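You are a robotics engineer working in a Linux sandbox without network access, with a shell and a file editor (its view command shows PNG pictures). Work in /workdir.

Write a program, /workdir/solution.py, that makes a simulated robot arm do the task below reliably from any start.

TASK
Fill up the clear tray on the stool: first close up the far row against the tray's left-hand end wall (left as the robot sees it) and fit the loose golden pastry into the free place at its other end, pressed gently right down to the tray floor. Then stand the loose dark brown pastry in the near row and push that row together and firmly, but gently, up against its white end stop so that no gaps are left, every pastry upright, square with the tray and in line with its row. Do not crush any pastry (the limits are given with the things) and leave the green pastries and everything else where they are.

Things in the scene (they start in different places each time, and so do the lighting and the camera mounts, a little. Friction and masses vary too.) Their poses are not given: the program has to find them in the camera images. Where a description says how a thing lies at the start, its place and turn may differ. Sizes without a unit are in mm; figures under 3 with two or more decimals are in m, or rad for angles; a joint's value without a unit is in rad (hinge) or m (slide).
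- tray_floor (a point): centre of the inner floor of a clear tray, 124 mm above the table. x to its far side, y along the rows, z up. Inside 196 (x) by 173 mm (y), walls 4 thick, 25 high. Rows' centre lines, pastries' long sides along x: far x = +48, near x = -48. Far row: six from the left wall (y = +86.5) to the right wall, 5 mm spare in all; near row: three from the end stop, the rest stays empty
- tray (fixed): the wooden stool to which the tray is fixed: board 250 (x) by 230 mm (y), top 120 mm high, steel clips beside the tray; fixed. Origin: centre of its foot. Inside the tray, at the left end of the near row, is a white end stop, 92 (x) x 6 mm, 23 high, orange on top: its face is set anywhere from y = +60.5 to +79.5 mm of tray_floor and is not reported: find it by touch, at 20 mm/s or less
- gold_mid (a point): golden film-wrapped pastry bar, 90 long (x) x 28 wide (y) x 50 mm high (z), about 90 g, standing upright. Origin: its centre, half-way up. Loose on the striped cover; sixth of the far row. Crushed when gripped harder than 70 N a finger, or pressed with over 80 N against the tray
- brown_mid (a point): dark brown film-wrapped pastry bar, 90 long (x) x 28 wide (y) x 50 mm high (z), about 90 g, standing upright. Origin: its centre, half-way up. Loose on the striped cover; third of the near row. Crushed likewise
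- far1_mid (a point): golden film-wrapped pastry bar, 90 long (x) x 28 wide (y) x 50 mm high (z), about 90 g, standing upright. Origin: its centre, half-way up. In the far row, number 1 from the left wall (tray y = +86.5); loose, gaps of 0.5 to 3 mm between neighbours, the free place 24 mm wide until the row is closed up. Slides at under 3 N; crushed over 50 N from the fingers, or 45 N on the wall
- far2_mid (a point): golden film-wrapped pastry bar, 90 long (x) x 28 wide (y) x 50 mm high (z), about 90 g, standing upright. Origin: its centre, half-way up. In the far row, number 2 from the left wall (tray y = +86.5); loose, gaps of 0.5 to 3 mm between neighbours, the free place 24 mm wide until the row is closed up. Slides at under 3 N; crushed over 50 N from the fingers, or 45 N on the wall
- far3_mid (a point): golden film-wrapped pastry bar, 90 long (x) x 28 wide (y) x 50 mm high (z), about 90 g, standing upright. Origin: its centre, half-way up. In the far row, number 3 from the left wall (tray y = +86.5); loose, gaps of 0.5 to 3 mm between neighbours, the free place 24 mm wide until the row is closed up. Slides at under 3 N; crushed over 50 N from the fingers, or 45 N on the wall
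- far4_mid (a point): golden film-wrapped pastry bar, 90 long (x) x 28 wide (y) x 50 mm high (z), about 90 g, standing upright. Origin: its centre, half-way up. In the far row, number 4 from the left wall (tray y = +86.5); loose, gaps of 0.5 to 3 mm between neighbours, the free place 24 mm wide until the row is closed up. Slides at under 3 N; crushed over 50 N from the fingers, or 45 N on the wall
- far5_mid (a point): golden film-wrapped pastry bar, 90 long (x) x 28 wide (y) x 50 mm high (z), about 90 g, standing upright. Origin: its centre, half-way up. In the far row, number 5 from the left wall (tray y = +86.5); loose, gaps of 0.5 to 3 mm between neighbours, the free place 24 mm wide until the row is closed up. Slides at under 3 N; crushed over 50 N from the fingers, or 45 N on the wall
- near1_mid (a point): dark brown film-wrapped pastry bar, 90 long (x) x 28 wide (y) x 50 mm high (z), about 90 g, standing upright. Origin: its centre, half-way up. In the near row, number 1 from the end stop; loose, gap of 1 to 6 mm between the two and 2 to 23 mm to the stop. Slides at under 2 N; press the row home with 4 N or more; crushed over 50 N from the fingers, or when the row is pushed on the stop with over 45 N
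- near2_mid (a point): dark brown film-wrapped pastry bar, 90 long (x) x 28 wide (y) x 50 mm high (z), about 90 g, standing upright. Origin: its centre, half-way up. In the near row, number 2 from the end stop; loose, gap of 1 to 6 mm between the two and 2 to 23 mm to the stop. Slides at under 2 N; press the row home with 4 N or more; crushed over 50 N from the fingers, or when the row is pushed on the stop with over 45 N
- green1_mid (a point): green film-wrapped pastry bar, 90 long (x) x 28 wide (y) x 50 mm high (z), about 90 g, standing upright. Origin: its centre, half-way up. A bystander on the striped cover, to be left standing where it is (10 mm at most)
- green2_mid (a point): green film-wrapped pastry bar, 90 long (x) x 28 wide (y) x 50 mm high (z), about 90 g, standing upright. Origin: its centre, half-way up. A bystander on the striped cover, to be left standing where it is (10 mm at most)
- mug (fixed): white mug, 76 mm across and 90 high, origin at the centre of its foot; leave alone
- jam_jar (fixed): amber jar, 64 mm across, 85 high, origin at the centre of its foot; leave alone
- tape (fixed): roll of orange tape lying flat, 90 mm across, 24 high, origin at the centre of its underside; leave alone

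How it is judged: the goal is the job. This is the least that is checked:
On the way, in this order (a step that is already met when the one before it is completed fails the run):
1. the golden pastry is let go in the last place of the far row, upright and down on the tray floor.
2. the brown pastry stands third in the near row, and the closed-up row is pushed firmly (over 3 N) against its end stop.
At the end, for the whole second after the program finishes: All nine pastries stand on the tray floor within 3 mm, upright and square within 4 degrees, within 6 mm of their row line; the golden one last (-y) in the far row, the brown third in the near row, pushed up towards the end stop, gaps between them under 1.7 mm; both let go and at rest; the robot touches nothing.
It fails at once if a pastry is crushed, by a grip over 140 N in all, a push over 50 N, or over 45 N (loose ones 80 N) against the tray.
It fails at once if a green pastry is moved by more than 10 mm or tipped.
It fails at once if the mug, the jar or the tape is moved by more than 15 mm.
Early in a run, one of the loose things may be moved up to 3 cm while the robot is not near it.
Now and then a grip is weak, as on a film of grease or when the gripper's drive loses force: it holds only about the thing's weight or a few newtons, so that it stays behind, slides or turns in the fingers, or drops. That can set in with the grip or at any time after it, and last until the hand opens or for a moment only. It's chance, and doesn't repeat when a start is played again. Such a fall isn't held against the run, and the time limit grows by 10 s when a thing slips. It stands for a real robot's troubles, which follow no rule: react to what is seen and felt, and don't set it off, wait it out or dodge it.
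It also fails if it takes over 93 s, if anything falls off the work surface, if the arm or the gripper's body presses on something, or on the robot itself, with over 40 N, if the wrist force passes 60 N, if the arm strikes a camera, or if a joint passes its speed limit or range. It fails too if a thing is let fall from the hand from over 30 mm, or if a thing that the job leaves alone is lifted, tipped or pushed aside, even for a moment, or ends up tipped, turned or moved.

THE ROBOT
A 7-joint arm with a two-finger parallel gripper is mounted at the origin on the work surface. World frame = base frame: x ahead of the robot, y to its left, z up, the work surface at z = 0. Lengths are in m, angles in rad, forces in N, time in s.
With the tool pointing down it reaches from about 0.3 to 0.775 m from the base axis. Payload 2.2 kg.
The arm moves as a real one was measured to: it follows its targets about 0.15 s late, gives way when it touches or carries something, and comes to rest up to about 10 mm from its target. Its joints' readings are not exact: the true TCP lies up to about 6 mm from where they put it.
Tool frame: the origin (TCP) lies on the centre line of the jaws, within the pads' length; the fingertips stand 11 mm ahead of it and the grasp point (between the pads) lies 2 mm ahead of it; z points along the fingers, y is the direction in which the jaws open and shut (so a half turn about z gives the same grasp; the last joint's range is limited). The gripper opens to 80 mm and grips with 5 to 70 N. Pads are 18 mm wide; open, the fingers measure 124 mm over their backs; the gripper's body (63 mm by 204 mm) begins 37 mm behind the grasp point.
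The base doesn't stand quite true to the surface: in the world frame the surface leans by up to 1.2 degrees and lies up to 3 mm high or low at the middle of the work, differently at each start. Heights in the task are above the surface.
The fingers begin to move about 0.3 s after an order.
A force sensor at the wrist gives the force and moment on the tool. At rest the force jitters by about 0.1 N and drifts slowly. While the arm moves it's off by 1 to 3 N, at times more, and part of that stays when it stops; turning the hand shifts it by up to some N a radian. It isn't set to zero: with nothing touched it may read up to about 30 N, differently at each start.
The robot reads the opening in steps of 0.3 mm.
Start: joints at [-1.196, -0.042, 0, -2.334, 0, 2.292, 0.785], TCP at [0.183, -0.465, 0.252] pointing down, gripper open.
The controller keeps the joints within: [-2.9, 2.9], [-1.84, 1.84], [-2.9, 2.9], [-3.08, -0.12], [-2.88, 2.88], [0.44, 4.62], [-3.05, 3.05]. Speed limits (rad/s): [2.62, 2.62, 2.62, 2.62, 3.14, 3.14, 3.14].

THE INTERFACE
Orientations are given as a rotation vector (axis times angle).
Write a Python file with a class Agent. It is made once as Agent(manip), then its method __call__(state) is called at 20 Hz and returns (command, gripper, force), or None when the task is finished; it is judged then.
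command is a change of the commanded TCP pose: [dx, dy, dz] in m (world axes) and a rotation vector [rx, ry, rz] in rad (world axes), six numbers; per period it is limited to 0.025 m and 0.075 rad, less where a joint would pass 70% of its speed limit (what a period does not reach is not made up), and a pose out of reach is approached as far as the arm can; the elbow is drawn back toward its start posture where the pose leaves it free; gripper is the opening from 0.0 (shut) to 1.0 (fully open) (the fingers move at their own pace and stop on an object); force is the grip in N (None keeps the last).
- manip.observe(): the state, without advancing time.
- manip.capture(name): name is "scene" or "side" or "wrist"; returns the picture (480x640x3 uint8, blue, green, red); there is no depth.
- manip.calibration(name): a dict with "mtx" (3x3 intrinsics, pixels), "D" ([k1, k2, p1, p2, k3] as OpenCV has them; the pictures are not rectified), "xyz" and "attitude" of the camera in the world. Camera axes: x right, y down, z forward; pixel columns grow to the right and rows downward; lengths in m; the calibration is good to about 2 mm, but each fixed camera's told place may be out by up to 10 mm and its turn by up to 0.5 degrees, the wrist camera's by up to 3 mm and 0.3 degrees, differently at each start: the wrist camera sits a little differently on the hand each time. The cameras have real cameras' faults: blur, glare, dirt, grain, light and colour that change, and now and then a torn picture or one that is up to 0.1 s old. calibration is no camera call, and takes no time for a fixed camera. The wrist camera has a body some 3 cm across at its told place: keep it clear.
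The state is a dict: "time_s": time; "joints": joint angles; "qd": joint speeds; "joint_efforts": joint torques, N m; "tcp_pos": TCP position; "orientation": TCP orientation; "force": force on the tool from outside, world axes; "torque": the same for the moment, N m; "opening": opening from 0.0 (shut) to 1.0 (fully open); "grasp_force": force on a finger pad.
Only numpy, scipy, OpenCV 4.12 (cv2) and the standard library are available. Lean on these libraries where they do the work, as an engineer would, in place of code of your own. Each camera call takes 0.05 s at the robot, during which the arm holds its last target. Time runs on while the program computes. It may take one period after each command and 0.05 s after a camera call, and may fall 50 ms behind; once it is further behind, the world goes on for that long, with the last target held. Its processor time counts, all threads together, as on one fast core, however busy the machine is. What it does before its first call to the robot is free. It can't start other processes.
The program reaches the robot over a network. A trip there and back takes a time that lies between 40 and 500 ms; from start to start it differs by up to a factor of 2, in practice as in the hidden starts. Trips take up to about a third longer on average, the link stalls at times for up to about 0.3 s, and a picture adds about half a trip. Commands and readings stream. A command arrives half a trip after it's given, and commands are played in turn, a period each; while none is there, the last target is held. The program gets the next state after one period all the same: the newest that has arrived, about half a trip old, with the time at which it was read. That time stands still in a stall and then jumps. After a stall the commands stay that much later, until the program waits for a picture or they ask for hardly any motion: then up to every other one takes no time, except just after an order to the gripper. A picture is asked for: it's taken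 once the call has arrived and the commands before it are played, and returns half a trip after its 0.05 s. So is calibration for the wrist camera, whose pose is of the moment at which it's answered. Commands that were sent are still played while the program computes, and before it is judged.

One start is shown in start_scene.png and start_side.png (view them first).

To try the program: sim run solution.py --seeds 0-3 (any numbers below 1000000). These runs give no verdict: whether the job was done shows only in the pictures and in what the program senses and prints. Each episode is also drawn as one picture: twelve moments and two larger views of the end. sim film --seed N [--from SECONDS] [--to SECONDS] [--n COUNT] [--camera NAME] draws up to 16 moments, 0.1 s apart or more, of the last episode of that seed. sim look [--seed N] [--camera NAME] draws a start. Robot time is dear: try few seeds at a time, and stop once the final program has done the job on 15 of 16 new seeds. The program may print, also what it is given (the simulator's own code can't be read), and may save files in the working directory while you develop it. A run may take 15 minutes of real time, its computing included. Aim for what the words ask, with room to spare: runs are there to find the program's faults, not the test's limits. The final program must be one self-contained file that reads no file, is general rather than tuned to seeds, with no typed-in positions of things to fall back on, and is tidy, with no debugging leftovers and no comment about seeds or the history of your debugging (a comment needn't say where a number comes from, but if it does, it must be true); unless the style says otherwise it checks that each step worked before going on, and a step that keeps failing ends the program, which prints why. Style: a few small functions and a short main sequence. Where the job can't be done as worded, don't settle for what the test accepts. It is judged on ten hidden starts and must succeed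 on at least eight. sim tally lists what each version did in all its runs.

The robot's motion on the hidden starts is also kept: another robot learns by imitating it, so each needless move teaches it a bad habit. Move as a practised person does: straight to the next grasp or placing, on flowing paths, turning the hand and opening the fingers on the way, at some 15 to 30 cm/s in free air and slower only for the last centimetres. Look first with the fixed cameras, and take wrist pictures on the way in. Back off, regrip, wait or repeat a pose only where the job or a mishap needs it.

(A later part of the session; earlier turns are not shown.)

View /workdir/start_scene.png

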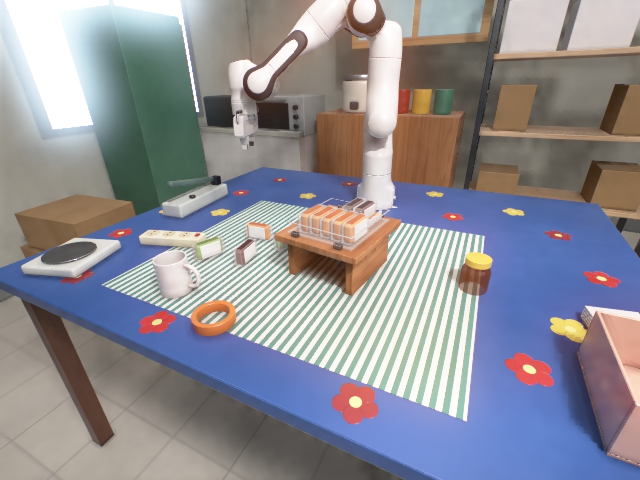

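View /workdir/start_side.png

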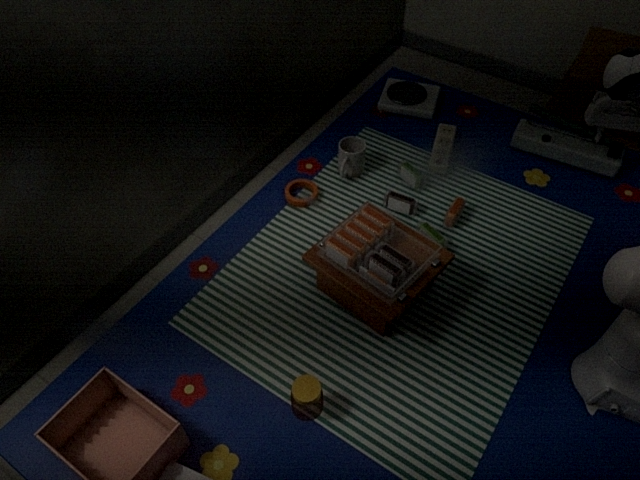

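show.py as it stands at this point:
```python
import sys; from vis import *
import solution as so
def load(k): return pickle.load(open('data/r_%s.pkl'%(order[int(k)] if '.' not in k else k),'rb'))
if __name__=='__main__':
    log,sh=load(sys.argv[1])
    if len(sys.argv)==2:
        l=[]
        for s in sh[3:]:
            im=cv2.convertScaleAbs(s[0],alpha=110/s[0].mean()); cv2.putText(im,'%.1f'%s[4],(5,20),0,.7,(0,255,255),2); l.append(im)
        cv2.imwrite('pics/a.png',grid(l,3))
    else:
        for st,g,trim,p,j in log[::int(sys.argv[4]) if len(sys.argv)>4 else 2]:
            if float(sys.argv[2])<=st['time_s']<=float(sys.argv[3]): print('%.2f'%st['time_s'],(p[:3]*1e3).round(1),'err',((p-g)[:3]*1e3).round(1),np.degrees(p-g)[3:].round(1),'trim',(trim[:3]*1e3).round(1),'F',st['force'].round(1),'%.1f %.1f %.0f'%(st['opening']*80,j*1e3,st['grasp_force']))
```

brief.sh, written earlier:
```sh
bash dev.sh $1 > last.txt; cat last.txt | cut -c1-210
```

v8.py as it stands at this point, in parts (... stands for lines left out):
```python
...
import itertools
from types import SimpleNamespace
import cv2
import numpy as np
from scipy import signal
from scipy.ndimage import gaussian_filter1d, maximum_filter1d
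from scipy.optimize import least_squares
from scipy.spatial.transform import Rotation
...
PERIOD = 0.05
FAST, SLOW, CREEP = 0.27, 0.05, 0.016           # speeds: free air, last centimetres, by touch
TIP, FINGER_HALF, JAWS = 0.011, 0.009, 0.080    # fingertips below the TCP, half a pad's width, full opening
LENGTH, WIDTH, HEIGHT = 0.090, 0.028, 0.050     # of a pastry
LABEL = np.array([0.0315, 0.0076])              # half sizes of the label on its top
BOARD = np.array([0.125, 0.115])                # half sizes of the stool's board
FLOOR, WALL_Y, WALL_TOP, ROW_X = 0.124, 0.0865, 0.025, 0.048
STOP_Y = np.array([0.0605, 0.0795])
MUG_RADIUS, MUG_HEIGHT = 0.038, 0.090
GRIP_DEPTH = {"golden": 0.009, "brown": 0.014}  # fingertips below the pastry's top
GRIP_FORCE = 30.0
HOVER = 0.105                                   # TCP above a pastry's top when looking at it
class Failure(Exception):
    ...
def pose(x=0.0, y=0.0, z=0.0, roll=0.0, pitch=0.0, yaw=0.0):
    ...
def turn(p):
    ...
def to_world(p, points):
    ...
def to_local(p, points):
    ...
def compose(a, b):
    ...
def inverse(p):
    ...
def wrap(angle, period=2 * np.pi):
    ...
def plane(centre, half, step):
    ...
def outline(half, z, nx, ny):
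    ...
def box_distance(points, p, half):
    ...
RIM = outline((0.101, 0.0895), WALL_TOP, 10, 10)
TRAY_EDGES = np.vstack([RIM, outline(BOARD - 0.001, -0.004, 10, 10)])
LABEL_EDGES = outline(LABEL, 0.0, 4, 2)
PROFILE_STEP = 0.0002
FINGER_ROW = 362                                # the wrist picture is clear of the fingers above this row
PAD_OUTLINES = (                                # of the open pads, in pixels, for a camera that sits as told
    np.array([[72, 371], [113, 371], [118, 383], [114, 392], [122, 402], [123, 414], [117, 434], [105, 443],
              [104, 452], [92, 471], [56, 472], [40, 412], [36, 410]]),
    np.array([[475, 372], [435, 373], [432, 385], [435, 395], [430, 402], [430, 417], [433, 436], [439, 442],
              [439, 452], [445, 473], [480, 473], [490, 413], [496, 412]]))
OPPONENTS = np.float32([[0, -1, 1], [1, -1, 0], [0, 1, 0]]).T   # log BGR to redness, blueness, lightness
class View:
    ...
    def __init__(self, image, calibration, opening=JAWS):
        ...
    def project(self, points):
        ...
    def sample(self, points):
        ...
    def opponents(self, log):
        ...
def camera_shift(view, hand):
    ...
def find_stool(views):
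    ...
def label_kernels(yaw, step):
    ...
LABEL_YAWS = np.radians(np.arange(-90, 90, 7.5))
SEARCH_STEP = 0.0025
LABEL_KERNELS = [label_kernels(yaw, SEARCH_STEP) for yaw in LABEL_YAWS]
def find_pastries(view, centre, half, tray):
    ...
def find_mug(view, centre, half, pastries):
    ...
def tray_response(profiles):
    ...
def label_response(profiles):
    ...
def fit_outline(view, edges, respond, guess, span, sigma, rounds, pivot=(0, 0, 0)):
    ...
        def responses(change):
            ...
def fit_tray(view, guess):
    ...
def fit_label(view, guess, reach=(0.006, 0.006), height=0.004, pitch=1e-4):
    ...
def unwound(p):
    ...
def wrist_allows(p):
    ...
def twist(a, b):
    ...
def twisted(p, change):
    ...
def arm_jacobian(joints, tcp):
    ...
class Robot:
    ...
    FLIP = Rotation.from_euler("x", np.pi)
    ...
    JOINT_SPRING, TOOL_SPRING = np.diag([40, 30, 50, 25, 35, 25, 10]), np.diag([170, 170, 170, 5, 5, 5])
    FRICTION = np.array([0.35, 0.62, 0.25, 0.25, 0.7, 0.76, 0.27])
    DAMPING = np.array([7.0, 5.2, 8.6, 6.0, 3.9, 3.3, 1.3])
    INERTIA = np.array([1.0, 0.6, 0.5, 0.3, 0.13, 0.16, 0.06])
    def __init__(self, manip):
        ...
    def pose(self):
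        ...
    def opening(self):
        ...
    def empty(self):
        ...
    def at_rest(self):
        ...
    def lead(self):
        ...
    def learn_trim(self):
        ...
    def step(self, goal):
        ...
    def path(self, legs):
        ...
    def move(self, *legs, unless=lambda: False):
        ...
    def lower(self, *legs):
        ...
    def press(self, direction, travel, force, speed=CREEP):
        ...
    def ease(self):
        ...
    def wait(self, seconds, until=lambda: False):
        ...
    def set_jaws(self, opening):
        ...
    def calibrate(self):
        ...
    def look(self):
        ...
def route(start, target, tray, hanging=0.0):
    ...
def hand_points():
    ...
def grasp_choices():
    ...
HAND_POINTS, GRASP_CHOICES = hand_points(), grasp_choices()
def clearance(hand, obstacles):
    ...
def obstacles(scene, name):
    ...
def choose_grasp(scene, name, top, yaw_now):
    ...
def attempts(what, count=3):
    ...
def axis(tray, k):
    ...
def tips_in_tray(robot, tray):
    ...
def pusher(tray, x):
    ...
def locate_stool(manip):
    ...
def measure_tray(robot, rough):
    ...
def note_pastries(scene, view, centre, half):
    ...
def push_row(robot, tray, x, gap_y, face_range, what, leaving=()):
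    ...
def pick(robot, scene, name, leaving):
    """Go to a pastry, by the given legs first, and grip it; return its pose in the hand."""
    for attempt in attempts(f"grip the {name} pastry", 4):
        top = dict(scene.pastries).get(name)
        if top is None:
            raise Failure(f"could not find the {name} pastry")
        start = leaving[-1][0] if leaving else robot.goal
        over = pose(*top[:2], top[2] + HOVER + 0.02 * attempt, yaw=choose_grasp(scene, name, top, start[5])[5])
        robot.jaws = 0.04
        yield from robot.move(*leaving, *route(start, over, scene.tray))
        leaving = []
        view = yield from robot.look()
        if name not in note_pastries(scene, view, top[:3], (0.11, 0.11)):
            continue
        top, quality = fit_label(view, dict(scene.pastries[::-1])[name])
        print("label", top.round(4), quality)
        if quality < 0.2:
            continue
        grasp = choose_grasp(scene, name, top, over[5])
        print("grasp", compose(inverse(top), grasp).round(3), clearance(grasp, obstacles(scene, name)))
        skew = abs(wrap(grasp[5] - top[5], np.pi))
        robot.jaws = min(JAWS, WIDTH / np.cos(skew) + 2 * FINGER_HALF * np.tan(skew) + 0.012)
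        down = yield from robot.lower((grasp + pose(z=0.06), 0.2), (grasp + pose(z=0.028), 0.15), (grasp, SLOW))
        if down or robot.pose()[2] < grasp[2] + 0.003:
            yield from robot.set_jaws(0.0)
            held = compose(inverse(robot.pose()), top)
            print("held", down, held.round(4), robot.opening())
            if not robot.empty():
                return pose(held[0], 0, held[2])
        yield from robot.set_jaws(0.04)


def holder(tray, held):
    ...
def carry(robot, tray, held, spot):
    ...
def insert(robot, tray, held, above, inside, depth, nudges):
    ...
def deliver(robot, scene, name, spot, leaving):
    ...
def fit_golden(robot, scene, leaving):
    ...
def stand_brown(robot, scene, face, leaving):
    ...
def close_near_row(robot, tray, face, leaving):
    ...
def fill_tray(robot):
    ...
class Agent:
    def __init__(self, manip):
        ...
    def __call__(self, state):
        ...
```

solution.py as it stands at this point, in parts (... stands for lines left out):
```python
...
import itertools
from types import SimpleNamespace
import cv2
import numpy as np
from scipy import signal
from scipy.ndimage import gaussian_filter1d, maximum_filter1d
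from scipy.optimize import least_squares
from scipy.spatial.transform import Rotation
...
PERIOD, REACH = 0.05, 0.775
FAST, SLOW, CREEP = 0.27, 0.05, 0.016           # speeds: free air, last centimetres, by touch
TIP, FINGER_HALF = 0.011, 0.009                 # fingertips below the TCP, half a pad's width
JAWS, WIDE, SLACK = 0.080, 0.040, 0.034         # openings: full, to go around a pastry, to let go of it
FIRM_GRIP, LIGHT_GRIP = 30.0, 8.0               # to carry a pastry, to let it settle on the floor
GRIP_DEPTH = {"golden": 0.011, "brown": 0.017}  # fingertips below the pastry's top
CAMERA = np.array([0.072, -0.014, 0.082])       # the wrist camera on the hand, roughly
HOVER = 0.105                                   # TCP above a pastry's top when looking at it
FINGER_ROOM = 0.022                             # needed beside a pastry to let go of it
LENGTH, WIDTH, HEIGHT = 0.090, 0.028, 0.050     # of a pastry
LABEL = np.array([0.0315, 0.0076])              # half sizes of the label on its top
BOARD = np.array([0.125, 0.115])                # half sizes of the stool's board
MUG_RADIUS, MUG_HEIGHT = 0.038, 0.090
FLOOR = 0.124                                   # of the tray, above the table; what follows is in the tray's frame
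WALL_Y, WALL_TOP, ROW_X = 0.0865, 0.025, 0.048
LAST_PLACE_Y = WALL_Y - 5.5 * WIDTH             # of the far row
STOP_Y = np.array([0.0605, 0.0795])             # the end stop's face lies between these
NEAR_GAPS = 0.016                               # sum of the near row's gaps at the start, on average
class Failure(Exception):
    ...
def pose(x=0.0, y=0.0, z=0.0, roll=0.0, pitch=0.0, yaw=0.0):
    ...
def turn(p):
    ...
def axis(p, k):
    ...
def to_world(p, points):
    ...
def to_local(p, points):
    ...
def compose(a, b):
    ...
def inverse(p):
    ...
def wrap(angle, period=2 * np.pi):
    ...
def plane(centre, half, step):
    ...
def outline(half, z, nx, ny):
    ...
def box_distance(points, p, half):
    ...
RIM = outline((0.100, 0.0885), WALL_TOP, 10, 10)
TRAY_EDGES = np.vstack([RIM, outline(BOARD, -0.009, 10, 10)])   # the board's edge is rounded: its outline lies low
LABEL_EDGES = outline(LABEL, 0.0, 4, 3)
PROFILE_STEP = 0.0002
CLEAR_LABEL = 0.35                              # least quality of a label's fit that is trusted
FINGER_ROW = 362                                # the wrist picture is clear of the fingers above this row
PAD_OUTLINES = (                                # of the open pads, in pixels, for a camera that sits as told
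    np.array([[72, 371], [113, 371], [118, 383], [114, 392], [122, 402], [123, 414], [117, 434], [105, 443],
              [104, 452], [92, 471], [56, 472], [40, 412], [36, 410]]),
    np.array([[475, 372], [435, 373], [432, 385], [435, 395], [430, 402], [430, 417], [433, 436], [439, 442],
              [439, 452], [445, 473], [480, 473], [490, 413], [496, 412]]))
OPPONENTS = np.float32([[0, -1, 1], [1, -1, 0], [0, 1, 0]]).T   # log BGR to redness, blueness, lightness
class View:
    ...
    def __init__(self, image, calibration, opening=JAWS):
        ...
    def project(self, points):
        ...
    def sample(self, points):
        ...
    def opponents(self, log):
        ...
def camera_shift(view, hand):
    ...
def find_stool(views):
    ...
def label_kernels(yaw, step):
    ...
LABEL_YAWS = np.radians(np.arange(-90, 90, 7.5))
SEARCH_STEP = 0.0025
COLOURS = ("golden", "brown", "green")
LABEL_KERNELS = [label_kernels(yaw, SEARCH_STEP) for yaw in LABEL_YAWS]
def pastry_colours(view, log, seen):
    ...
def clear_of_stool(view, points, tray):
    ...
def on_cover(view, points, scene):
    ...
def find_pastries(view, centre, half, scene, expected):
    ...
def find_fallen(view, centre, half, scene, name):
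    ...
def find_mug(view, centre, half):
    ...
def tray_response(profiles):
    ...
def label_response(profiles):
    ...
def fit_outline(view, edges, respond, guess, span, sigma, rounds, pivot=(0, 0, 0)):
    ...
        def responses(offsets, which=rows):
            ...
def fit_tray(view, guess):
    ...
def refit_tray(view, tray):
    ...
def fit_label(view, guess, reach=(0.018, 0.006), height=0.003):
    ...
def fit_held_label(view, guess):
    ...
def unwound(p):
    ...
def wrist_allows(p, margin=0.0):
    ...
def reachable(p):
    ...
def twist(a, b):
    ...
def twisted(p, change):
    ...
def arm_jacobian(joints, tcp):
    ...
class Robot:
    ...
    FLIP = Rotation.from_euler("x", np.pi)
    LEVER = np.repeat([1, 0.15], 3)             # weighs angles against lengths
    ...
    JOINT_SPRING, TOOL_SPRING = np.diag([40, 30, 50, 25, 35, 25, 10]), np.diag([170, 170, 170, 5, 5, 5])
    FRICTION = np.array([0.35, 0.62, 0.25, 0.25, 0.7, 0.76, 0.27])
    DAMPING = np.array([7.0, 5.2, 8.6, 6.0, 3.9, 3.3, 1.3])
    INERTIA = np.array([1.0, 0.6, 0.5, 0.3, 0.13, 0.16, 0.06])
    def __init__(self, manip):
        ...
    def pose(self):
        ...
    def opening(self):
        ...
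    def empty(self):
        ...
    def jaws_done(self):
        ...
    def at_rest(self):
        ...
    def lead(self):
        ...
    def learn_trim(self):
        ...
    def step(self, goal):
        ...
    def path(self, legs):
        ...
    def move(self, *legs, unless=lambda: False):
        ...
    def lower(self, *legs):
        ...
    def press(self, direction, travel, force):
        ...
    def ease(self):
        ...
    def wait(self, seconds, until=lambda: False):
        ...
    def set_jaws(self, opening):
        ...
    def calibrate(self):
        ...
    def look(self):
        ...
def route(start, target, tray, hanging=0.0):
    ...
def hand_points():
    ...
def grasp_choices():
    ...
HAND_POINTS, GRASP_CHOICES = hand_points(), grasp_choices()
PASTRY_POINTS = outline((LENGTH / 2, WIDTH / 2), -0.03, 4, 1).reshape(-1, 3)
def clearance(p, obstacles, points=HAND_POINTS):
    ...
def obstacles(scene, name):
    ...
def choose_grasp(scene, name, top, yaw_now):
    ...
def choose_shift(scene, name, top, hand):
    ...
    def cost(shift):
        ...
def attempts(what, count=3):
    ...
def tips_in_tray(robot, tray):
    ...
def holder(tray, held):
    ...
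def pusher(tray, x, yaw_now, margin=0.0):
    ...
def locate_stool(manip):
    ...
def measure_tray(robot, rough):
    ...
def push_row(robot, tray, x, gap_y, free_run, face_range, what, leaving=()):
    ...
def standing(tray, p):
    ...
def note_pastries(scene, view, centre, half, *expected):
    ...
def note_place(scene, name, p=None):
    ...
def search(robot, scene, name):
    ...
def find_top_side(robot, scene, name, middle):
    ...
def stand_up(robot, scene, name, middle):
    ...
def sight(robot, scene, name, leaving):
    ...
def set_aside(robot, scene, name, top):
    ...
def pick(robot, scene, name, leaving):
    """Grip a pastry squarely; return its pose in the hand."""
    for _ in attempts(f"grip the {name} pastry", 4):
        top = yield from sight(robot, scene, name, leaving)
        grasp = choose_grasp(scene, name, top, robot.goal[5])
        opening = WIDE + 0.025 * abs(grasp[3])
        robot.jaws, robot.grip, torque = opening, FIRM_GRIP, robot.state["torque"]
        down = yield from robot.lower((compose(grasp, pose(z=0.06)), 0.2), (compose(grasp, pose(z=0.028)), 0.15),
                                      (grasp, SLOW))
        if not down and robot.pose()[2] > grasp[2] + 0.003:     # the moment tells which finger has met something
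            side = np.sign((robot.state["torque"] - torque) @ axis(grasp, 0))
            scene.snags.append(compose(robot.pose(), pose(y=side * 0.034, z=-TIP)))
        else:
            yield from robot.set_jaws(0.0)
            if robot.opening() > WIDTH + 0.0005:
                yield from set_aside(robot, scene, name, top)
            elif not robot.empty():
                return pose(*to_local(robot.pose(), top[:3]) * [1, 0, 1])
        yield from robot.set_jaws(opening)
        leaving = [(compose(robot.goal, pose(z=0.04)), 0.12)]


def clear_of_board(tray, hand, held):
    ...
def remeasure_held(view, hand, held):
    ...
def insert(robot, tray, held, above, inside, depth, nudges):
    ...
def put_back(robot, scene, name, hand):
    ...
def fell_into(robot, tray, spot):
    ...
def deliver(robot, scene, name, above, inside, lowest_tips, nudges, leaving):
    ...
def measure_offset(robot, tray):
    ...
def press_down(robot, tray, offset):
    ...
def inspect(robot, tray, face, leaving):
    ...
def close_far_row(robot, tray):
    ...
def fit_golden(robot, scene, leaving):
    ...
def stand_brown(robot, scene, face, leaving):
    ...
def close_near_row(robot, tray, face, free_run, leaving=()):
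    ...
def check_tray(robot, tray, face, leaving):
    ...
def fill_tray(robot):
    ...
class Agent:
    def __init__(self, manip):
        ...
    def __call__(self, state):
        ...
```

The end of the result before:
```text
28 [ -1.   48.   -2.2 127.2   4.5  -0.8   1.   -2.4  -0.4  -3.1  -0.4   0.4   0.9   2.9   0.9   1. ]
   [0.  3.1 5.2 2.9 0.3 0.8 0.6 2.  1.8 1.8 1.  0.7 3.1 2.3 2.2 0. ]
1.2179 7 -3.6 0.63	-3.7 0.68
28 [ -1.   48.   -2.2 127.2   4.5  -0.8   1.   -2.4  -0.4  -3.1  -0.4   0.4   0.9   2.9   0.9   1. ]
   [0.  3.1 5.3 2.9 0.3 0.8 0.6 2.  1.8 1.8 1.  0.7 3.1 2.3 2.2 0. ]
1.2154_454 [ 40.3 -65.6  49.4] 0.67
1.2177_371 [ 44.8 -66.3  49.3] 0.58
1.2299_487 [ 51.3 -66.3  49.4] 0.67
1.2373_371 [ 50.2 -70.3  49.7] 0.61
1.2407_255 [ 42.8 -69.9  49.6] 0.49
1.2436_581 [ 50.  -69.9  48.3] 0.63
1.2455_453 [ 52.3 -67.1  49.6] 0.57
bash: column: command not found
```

```bash
cd /workdir && bash brief.sh 227; cat > once.py <<'E'
def measure_offset(robot,tray):
    yield from ()
    return 0.009
E
cat solution.py tail.py once.py > dev.py;  sim run dev.py --seeds 224 | sed 's/peaks (.*limit)/peaks/'; cp pics/$(ls -t pics | head -1) pics/b.png
```

View /workdir/pics/b.png

```text
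seed 227: ran (43.84 s, 0.8 s of it while the program computed)
  peaks: {'wrist_N': 10.77, 'joint_speed': 0.4}
  printed:
    42.38 Seen at most 0.6 degrees askew and 3.2 mm out of line; widest near gap 0.1 mm.
    42.38 The tray is filled.
    42.38 key 1.2407_255
1 run
seed 224: ran (51.41 s, 0.97 s of it while the program computed)
  peaks: {'wrist_N': 10.4, 'joint_speed': 0.39}
  printed:
    42.12 Seen at most 0.2 degrees askew and 8.2 mm out of line; widest near gap 0.0 mm.
    49.93 Seen at most 0.3 degrees askew and 2.0 mm out of line; widest near gap 0.2 mm.
    49.93 The tray is filled.
    49.93 key 1.2347_588
seed 224 drawn, picture: /workdir/pics/film_127_224.png
1 run
```

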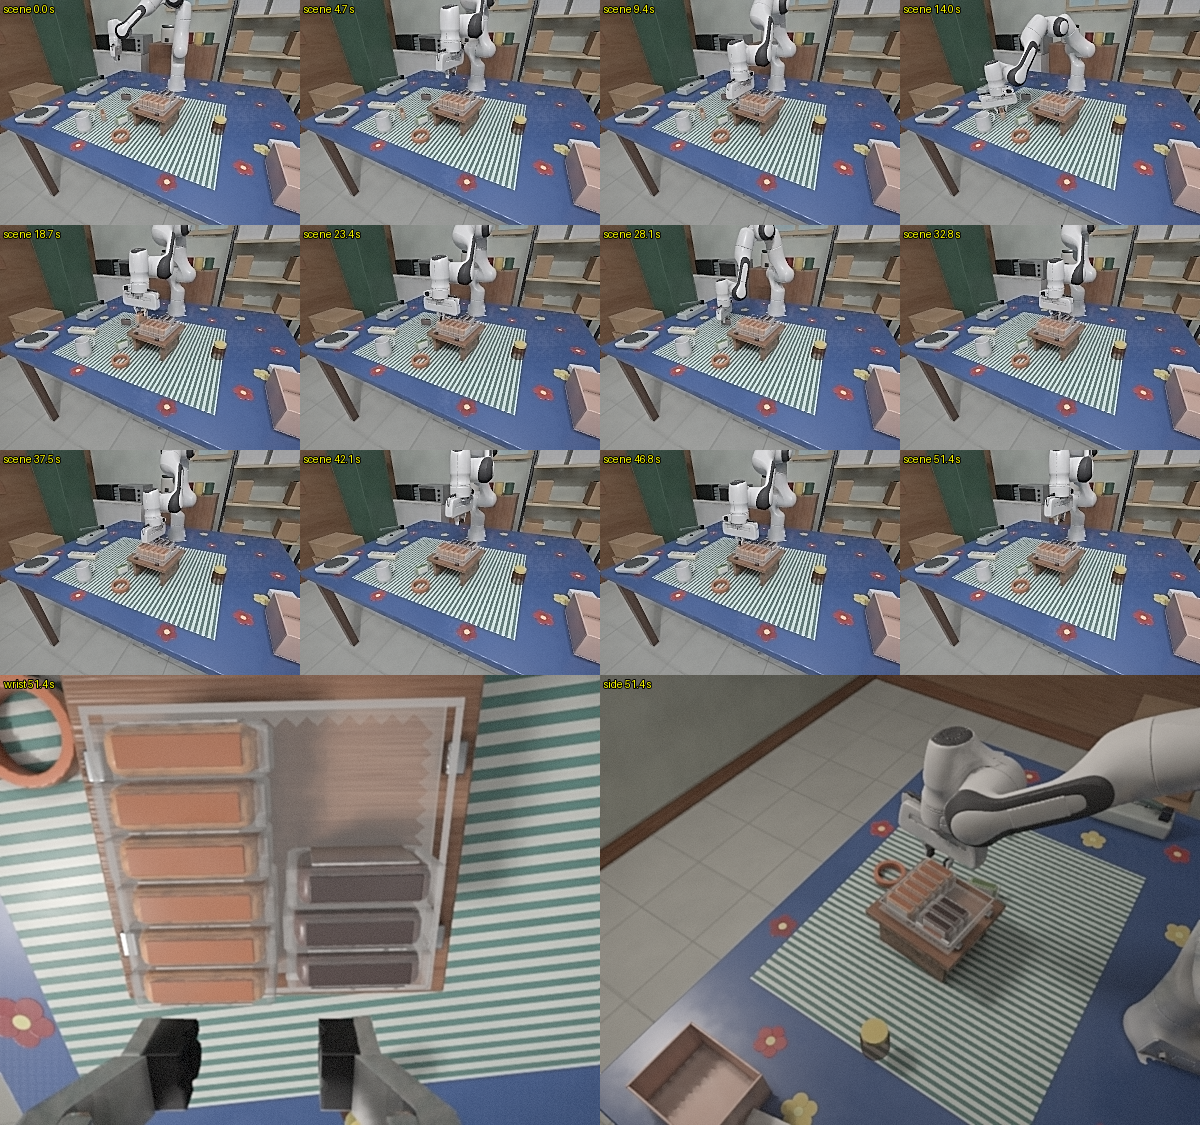

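```bash
cd /workdir && cp solution.py v15.py; sim run solution.py --seeds 228-231 | sed 's/peaks (.*limit)/peaks/'
```

```text
seed 228: ran (43.05 s, 0.82 s of it while the program computed)
  peaks: {'wrist_N': 11.23, 'joint_speed': 0.43}
  printed:
    Seen at most 0.7 degrees askew and 1.0 mm out of line; widest near gap 0.2 mm.
    The tray is filled.
seed 229: ran (42.22 s, 0.82 s of it while the program computed)
  peaks: {'wrist_N': 11.51, 'joint_speed': 0.4}
  printed:
    Seen at most 0.2 degrees askew and 1.9 mm out of line; widest near gap 0.6 mm.
    The tray is filled.
seed 230: ran (45.04 s, 0.87 s of it while the program computed)
  peaks: {'wrist_N': 10.83, 'joint_speed': 0.43}
  printed:
    Seen at most 1.9 degrees askew and 3.7 mm out of line; widest near gap 0.0 mm.
    The tray is filled.
seed 231: ran (35.53 s, 1.28 s of it while the program computed)
  peaks: {'wrist_N': 24.66, 'joint_speed': 0.39}
  printed:
    Stopped: could not grip the golden pastry.
seed 228 drawn, picture: /workdir/pics/film_131_228.png
seed 229 drawn, picture: /workdir/pics/film_131_229.png
seed 230 drawn, picture: /workdir/pics/film_131_230.png
seed 231 drawn, picture: /workdir/pics/film_131_231.png
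4 run
```

```bash
cd /workdir && sim film --seed 231 --from 12 --to 35 --n 16 --camera wrist; cp pics/$(ls -t pics | head -1) pics/b.png
```

View /workdir/pics/film_131_231.png

View /workdir/pics/b.png

```text
picture: /workdir/pics/part_14_231.png
```

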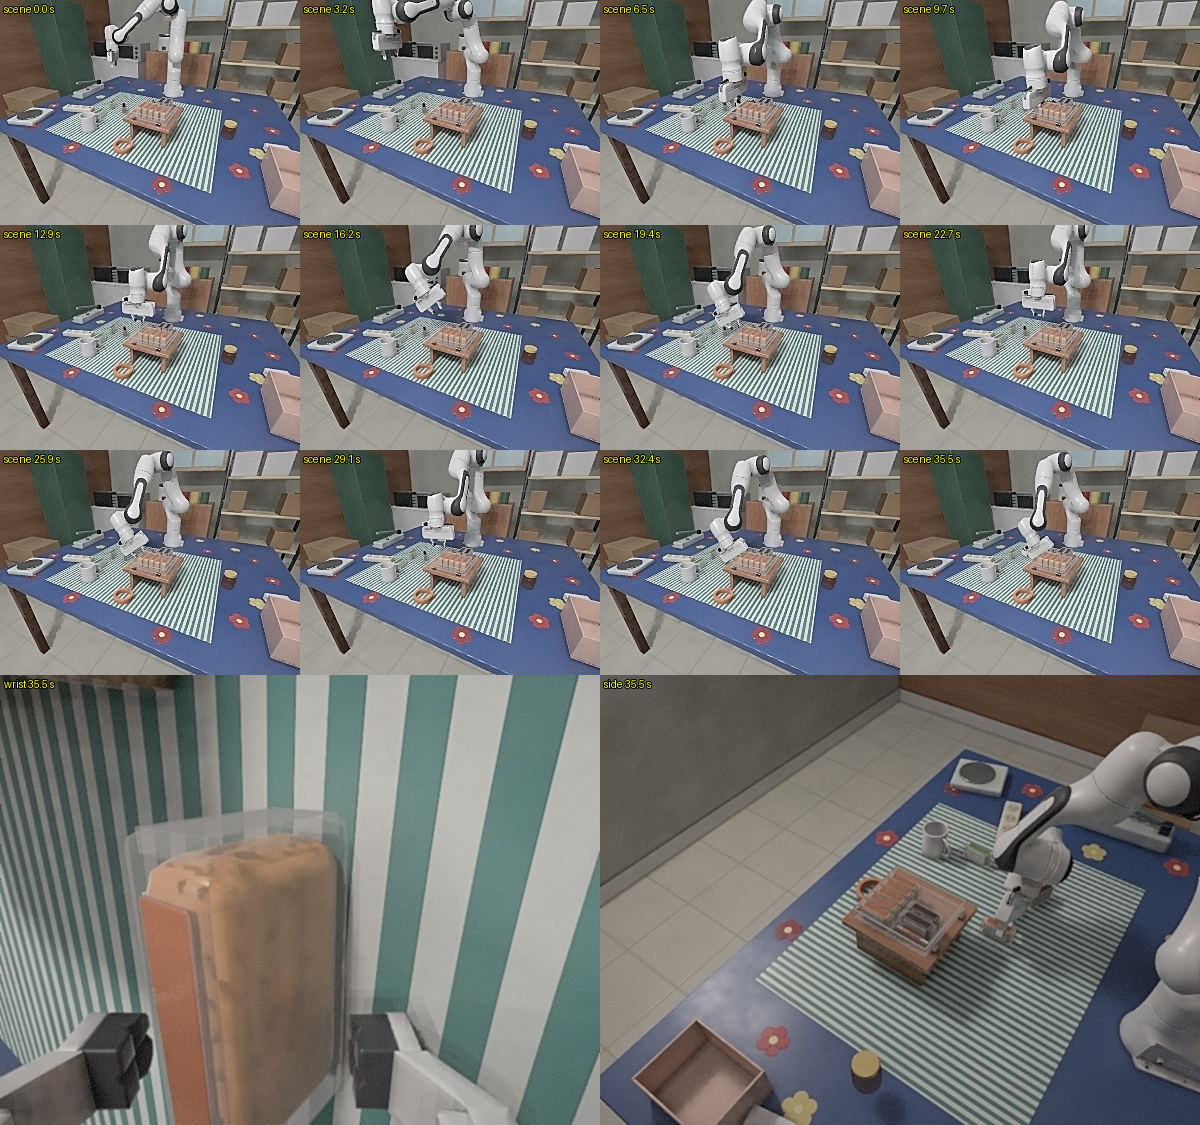

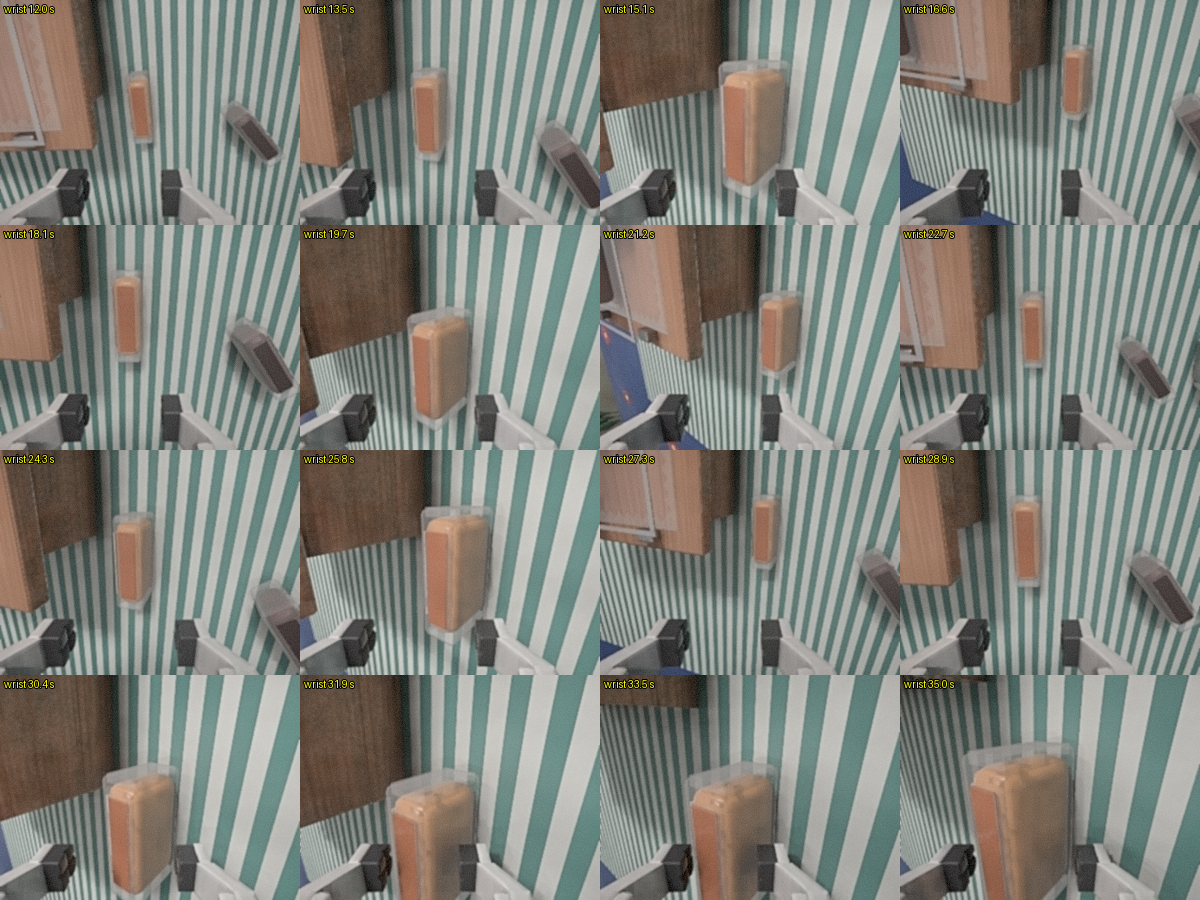

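```bash
cd /workdir && bash brief.sh 231; K=$(grep -o 'key .*' last.txt | cut -d' ' -f2); python3 show.py $K 12.9 16 2; cat > t18.py <<'E'
from show import *; from solution import *
np.set_printoptions(precision=3,suppress=True,linewidth=200)
log,sh=load(sys.argv[1]); V=[View(*s[:3]) for s in sh]; V[3].xyz=V[3].xyz+[.002,.008,0]; tray,q=fit_tray(V[4],find_stool(V[:2])); print(tray)
sc=SimpleNamespace(tray=tray,pastries=[],snags=[],slipped=set(),mug=find_mug(V[3],(0.6,-0.23),(.28,.26)))
note_pastries(sc,V[3],(.53,-.23),(.25,.27),'golden','brown'); note_pastries(sc,V[5],sh[5][3],(.11,.11),'golden')
top,q=fit_label(V[5],standing(tray,dict(sc.pastries)['golden'])); print('top',top,to_local(tray,top[:3]),sc.pastries)
g=choose_grasp(sc,'golden',top,sh[5][3][5]); print('grasp',g,[round(clearance(g,[b]),4) for b in obstacles(sc,'golden')])
print('shift',choose_shift(sc,'golden',top,g))
F0=log[0][0]['force']; prev=0
for k,l in enumerate(log[1:],1):
    d=l[0]['force']-log[k-8][0]['force']
    if l[0]['time_s']>12 and np.linalg.norm(d)>7 and k>prev+30:
        prev=k; dt=l[0]['torque']-log[k-8][0]['torque']; print(round(l[0]['time_s'],2),l[3],'dF',d,'dT',dt,'arm',np.cross(d,dt)/(d@d),l[0]['grasp_force'],[round(clearance(l[3],[b]),4) for b in obstacles(sc,'golden')[:3]])
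E
python3 t18.py $K
```

```text
seed 231: ran (35.6 s, 1.23 s of it while the program computed)
  peaks: {'wrist_N': 23.49, 'joint_speed': 0.39}
  printed:
    34.24 Stopped: could not grip the golden pastry.
    34.24 key 1.2352_654
1 run
12.97 [465.3 -58.4 153.9] err [-1.   0.3 -0.2] [-0.5 -0.2  1. ] trim [2.3 2.5 3.7] F [  1.4 -14.8  21.3] 40.1 55.5 0
13.07 [465.3 -58.4 153.9] err [-1.   2.1  2.5] [-2.1 -0.2  1.2] trim [2.5 2.6 4. ] F [  1.4 -14.8  21.1] 40.1 55.5 0
13.18 [465.5 -59.1 154.2] err [-0.9  4.3  7.2] [-4.8 -0.2  1.6] trim [2.7 2.7 4.1] F [  1.7 -14.4  21.1] 40.1 55.5 0
13.28 [466.6 -61.  154.3] err [ 0.   5.9 12.7] [-7.4 -0.4  1.8] trim [2.7 3.  4.1] F [  1.  -14.3  21.8] 41.6 55.5 0
13.38 [467.8 -63.4 153.1] err [ 1.1  7.1 16.7] [-8.7 -0.3  1.9] trim [2.5 3.4 3.9] F [  1.  -14.6  21.7] 49.9 55.5 0
13.47 [468.7 -66.3 149.9] err [ 1.7  7.7 18.9] [-9.1  0.1  1.9] trim [2.2 3.7 3.6] F [  1.1 -14.8  21.6] 54.7 55.5 0
13.57 [468.9 -69.8 144.7] err [ 1.9  7.7 19. ] [-9.2  0.4  1.8] trim [2.  4.  3.2] F [  2.1 -14.9  20.5] 55.3 55.5 0
13.68 [468.5 -73.6 138.4] err [ 1.2  7.4 18. ] [-9.3  0.6  1.8] trim [1.8 4.4 3. ] F [  0.8 -14.8  21.1] 55.6 55.5 0
13.78 [467.9 -77.5 132. ] err [ 0.6  7.  17. ] [-9.4  0.7  1.7] trim [1.6 4.8 2.8] F [  1.8 -14.   20. ] 55.6 55.5 0
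13.88 [467.6 -81.3 125.9] err [ 0.   6.7 16.2] [-9.4  0.8  1.6] trim [1.6 5.1 2.7] F [  1.  -14.4  20.4] 55.6 55.5 0
13.97 [467.4 -84.5 120.1] err [-0.3  7.  15.8] [-9.4  0.7  1.6] trim [1.5 5.5 2.6] F [  2.  -14.9  20.8] 55.6 55.5 0
14.07 [467.4 -87.4 114.4] err [-0.4  6.5 16.1] [-9.1  0.7  1.5] trim [1.5 5.8 2.6] F [  1.6 -14.9  20.2] 55.6 55.5 0
14.18 [467.4 -90.3 108.7] err [-0.4  2.4 18.3] [-7.9  0.6  1.3] trim [1.5 6.  2.6] F [  1.7 -14.5  19.8] 55.6 55.5 0
14.28 [467.5 -93.1 102.9] err [-0.1 -5.6 22.5] [-5.5  0.5  0.9] trim [1.6 6.2 2.6] F [  0.9 -14.6  20.4] 55.6 55.5 0
14.38 [468.  -93.8  96.3] err [  0.6 -12.7  25.1] [-3.1  0.3  0.5] trim [1.6 6.2 2.8] F [  0.7 -15.2  20.3] 55.6 55.5 0
14.47 [468.1 -89.6  88.1] err [  0.9 -13.1  23.3] [-1.3  0.1  0.2] trim [1.5 6.1 2.8] F [  0.9 -16.4  20.5] 55.6 55.5 0
14.57 [469.3 -82.2  81.4] err [ 2.3 -8.9 21.1] [-0.6 -0.2  0.1] trim [1.4 5.7 2.5] F [  3.5 -17.3  23.3] 55.6 55.5 0
14.68 [472.9 -78.6  80.5] err [ 5.9 -5.3 -0.4] [-1.1 -0.8 -0.2] trim [0.4 6.9 2.6] F [ -3.6 -16.7  43.1] 55.6 55.5 0
14.78 [474.3 -76.7  79.7] err [ 7.3 -3.4 -1.3] [-1.6 -1.2 -0.4] trim [-1.   7.6  2.8] F [ -1.3 -17.8  40.7] 55.6 55.5 0
14.88 [473.9 -73.   80. ] err [ 6.8  0.3 -0.9] [-1.4 -1.2 -0. ] trim [-2.4  7.8  3. ] F [  0.9 -16.   29.5] 55.6 55.5 0
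14.97 [473.1 -70.   80.4] err [ 6.1  3.4 -0.7] [-1.3 -1.2  0.3] trim [-3.7  7.2  3.1] F [  1.2 -15.8  29.4] 55.6 40.0 0
15.07 [472.4 -69.1  80.5] err [ 5.3  5.3 -2.1] [-1.3 -1.1  0.3] trim [-4.8  6.4  3.2] F [  1.6 -15.4  29.4] 55.6 40.0 0
15.18 [471.7 -70.1  80.5] err [ 4.5  7.9 -6.9] [-1.2 -1.1  0.2] trim [-5.7  5.7  3.3] F [  2.  -15.4  29.6] 55.6 40.0 0
15.28 [470.6 -71.4  81.1] err [  3.2  12.4 -14.6] [-1. -1. -0.] trim [-6.5  5.3  3.3] F [  2.4 -15.5  27.2] 55.6 40.0 0
15.38 [466.8 -71.1  83.9] err [ -0.9  19.  -22.2] [ 0.3 -0.3 -0. ] trim [-6.7  4.9  3. ] F [  2.2 -14.   19.2] 53.8 40.0 0
15.47 [462.1 -74.2  89.4] err [ -5.8  20.3 -29.5] [ 1.6  0.6 -0.1] trim [-6.2  4.4  2.7] F [  1.  -14.   19.4] 45.5 40.0 0
15.57 [461.  -81.8  99.6] err [ -6.9  14.4 -35.3] [ 2.1  1.  -0.3] trim [-5.5  4.1  2.5] F [  1.2 -14.7  20.2] 40.7 40.0 0
15.68 [461.8 -89.1 112.1] err [ -6.2   7.5 -40.4] [ 2.2  1.1 -0.4] trim [-5.   3.8  2.3] F [  2.2 -15.5  19.6] 40.1 40.0 0
15.78 [462.3 -92.9 126.4] err [ -5.6   3.6 -44. ] [ 2.1  1.1 -0.4] trim [-4.5  3.6  2.3] F [  2.6 -15.1  19.2] 40.1 40.0 0
15.88 [462.6 -93.8 142.8] err [ -5.4   2.4 -43.9] [ 2.3  1.2 -0.4] trim [-4.2  3.5  2.2] F [  0.8 -14.5  20.7] 40.1 40.0 0
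15.97 [462.7 -93.6 160.5] err [ -5.2   1.4 -37.6] [ 3.4  1.2 -0.3] trim [-3.9  3.3  2.2] F [  0.4 -13.5  20.4] 40.1 40.0 0
[ 0.608  0.093  0.13  -0.01  -0.004 -0.013]
top [ 0.49  -0.056  0.055 -0.    -0.     0.04 ] [-0.116 -0.149 -0.076] [('green', array([ 0.449, -0.293,  0.057, -0.   , -0.   ,  0.162])), ('green', array([ 0.61 , -0.273,  0.057, -0.   ,  0.   , -0.046])), ('brown', array([ 0.454, -0.2  ,  0.056,  0.   , -0.   ,  0.686])), ('golden', array([ 0.49 , -0.056,  0.055, -0.   ,  0.   ,  0.04 ]))]
grasp [ 0.467 -0.063  0.046  0.62  -0.     0.04 ] [np.float64(0.0099), np.float64(-0.0038), np.float64(0.0124), np.float64(0.1069), np.float64(0.1136), np.float64(-0.0034), np.float64(0.1724)]
shift [-0.07  0.    0.    0.    0.    0.  ]
14.62 [ 0.471 -0.08   0.081  0.606 -0.009  0.038] dF [-2.669 -2.123 14.59 ] dT [-0.13   0.582  0.034] arm [-0.038 -0.008 -0.008] 0.0 [np.float64(0.0452), np.float64(0.0216), np.float64(0.0194)]
19.85 [ 0.494 -0.08   0.08   0.621 -0.004  0.044] dF [2.457 1.337 6.617] dT [ 0.116 -0.241 -0.067] arm [ 0.029  0.018 -0.014] 0.0 [np.float64(0.0443), np.float64(0.0213), np.float64(0.0187)]
25.19 [ 0.471 -0.083  0.082  0.616 -0.002  0.041] dF [-0.423 -1.696 10.22 ] dT [-0.096  0.365  0.031] arm [-0.035 -0.009 -0.003] 0.0 [np.float64(0.0459), np.float64(0.0247), np.float64(0.0228)]
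32.44 [ 0.49  -0.061  0.048  0.625 -0.005  0.041] dF [ 2.715  1.896 -8.412] dT [-1.219 -0.374 -0.395] arm [-0.048  0.139  0.016] 25.884373612334457 [np.float64(0.012), np.float64(-0.0024), np.float64(-0.0004)]
34.04 [ 0.425 -0.061  0.048  0.619 -0.004  0.036] dF [-0.637 -0.915 -9.23 ] dT [-1.505  0.148  0.091] arm [ 0.015  0.161 -0.017] 0.5158111705999602 [np.float64(0.0116), np.float64(0.0268), np.float64(0.0513)]
```

```bash
cd /workdir && python3 - <<'E'
s=open('solution.py').read()
def rep(a,b):
    global s
    assert s.count(a)==1,a
    s=s.replace(a,b)
rep('''robot.lower((compose(grasp, pose(z=0.06)), 0.2), (compose(grasp, pose(z=0.028)), 0.15),
                                      (grasp, SLOW))''','''robot.lower((grasp + pose(z=0.06), 0.2), (grasp + pose(z=0.028), 0.15), (grasp, SLOW))''')
rep('leaving = [(compose(robot.goal, pose(z=0.04)), 0.12)]','leaving = [(robot.goal + pose(z=0.05), 0.12)]')
rep('attempts(f"grip the {name} pastry", 4)','attempts(f"grip the {name} pastry", 6)')
open('solution.py','w').write(s)
E
awk 'length>120' solution.py; bash brief.sh 231,212; python3 t18.py 1.2352_654;  sim film --seed 231 --from 12.5 --to 25 --n 16 --camera side; cp pics/$(ls -t pics | head -1) pics/b.png
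```

View /workdir/pics/b.png

```text
seed 231: ran (51.94 s, 1.07 s of it while the program computed)
  peaks: {'wrist_N': 11.62, 'joint_speed': 0.39}
  printed:
    50.48 Seen at most 0.9 degrees askew and 0.7 mm out of line; widest near gap 0.4 mm.
    50.48 The tray is filled.
    50.48 key 1.2352_654
seed 212: ran (51.33 s, 1.18 s of it while the program computed)
  peaks: {'wrist_N': 10.62, 'joint_speed': 0.48}
  printed:
    49.86 Seen at most 1.6 degrees askew and 1.6 mm out of line; widest near gap 0.0 mm.
    49.86 The tray is filled.
    49.86 key 1.2354_366
2 run
[ 0.608  0.093  0.13  -0.01  -0.004 -0.013]
top [ 0.49  -0.056  0.055 -0.    -0.     0.039] [-0.116 -0.149 -0.076] [('green', array([ 0.449, -0.294,  0.057, -0.   ,  0.   ,  0.166])), ('green', array([ 0.613, -0.27 ,  0.05 ,  0.   ,  0.   , -0.131])), ('brown', array([ 0.469, -0.188,  0.056,  0.   , -0.   ,  0.673])), ('golden', array([ 0.49 , -0.056,  0.055, -0.   , -0.   ,  0.039]))]
grasp [ 0.491 -0.062  0.046  0.62  -0.     0.039] [np.float64(0.0099), np.float64(-0.005), np.float64(0.0003), np.float64(0.1068), np.float64(0.0978), np.float64(-0.0071), np.float64(0.1528)]
shift [-0.045  0.     0.     0.     0.     0.   ]
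48.44 [ 0.556  0.069  0.153 -0.007 -0.071  1.559] dF [ 1.588  6.943 -2.293] dT [ 1.501 -0.325 -0.171] arm [-0.035 -0.057 -0.195] 0.5856936196869356 [np.float64(0.1365), np.float64(0.0155), np.float64(-0.0381)]
picture: /workdir/pics/part_15_231.png
```

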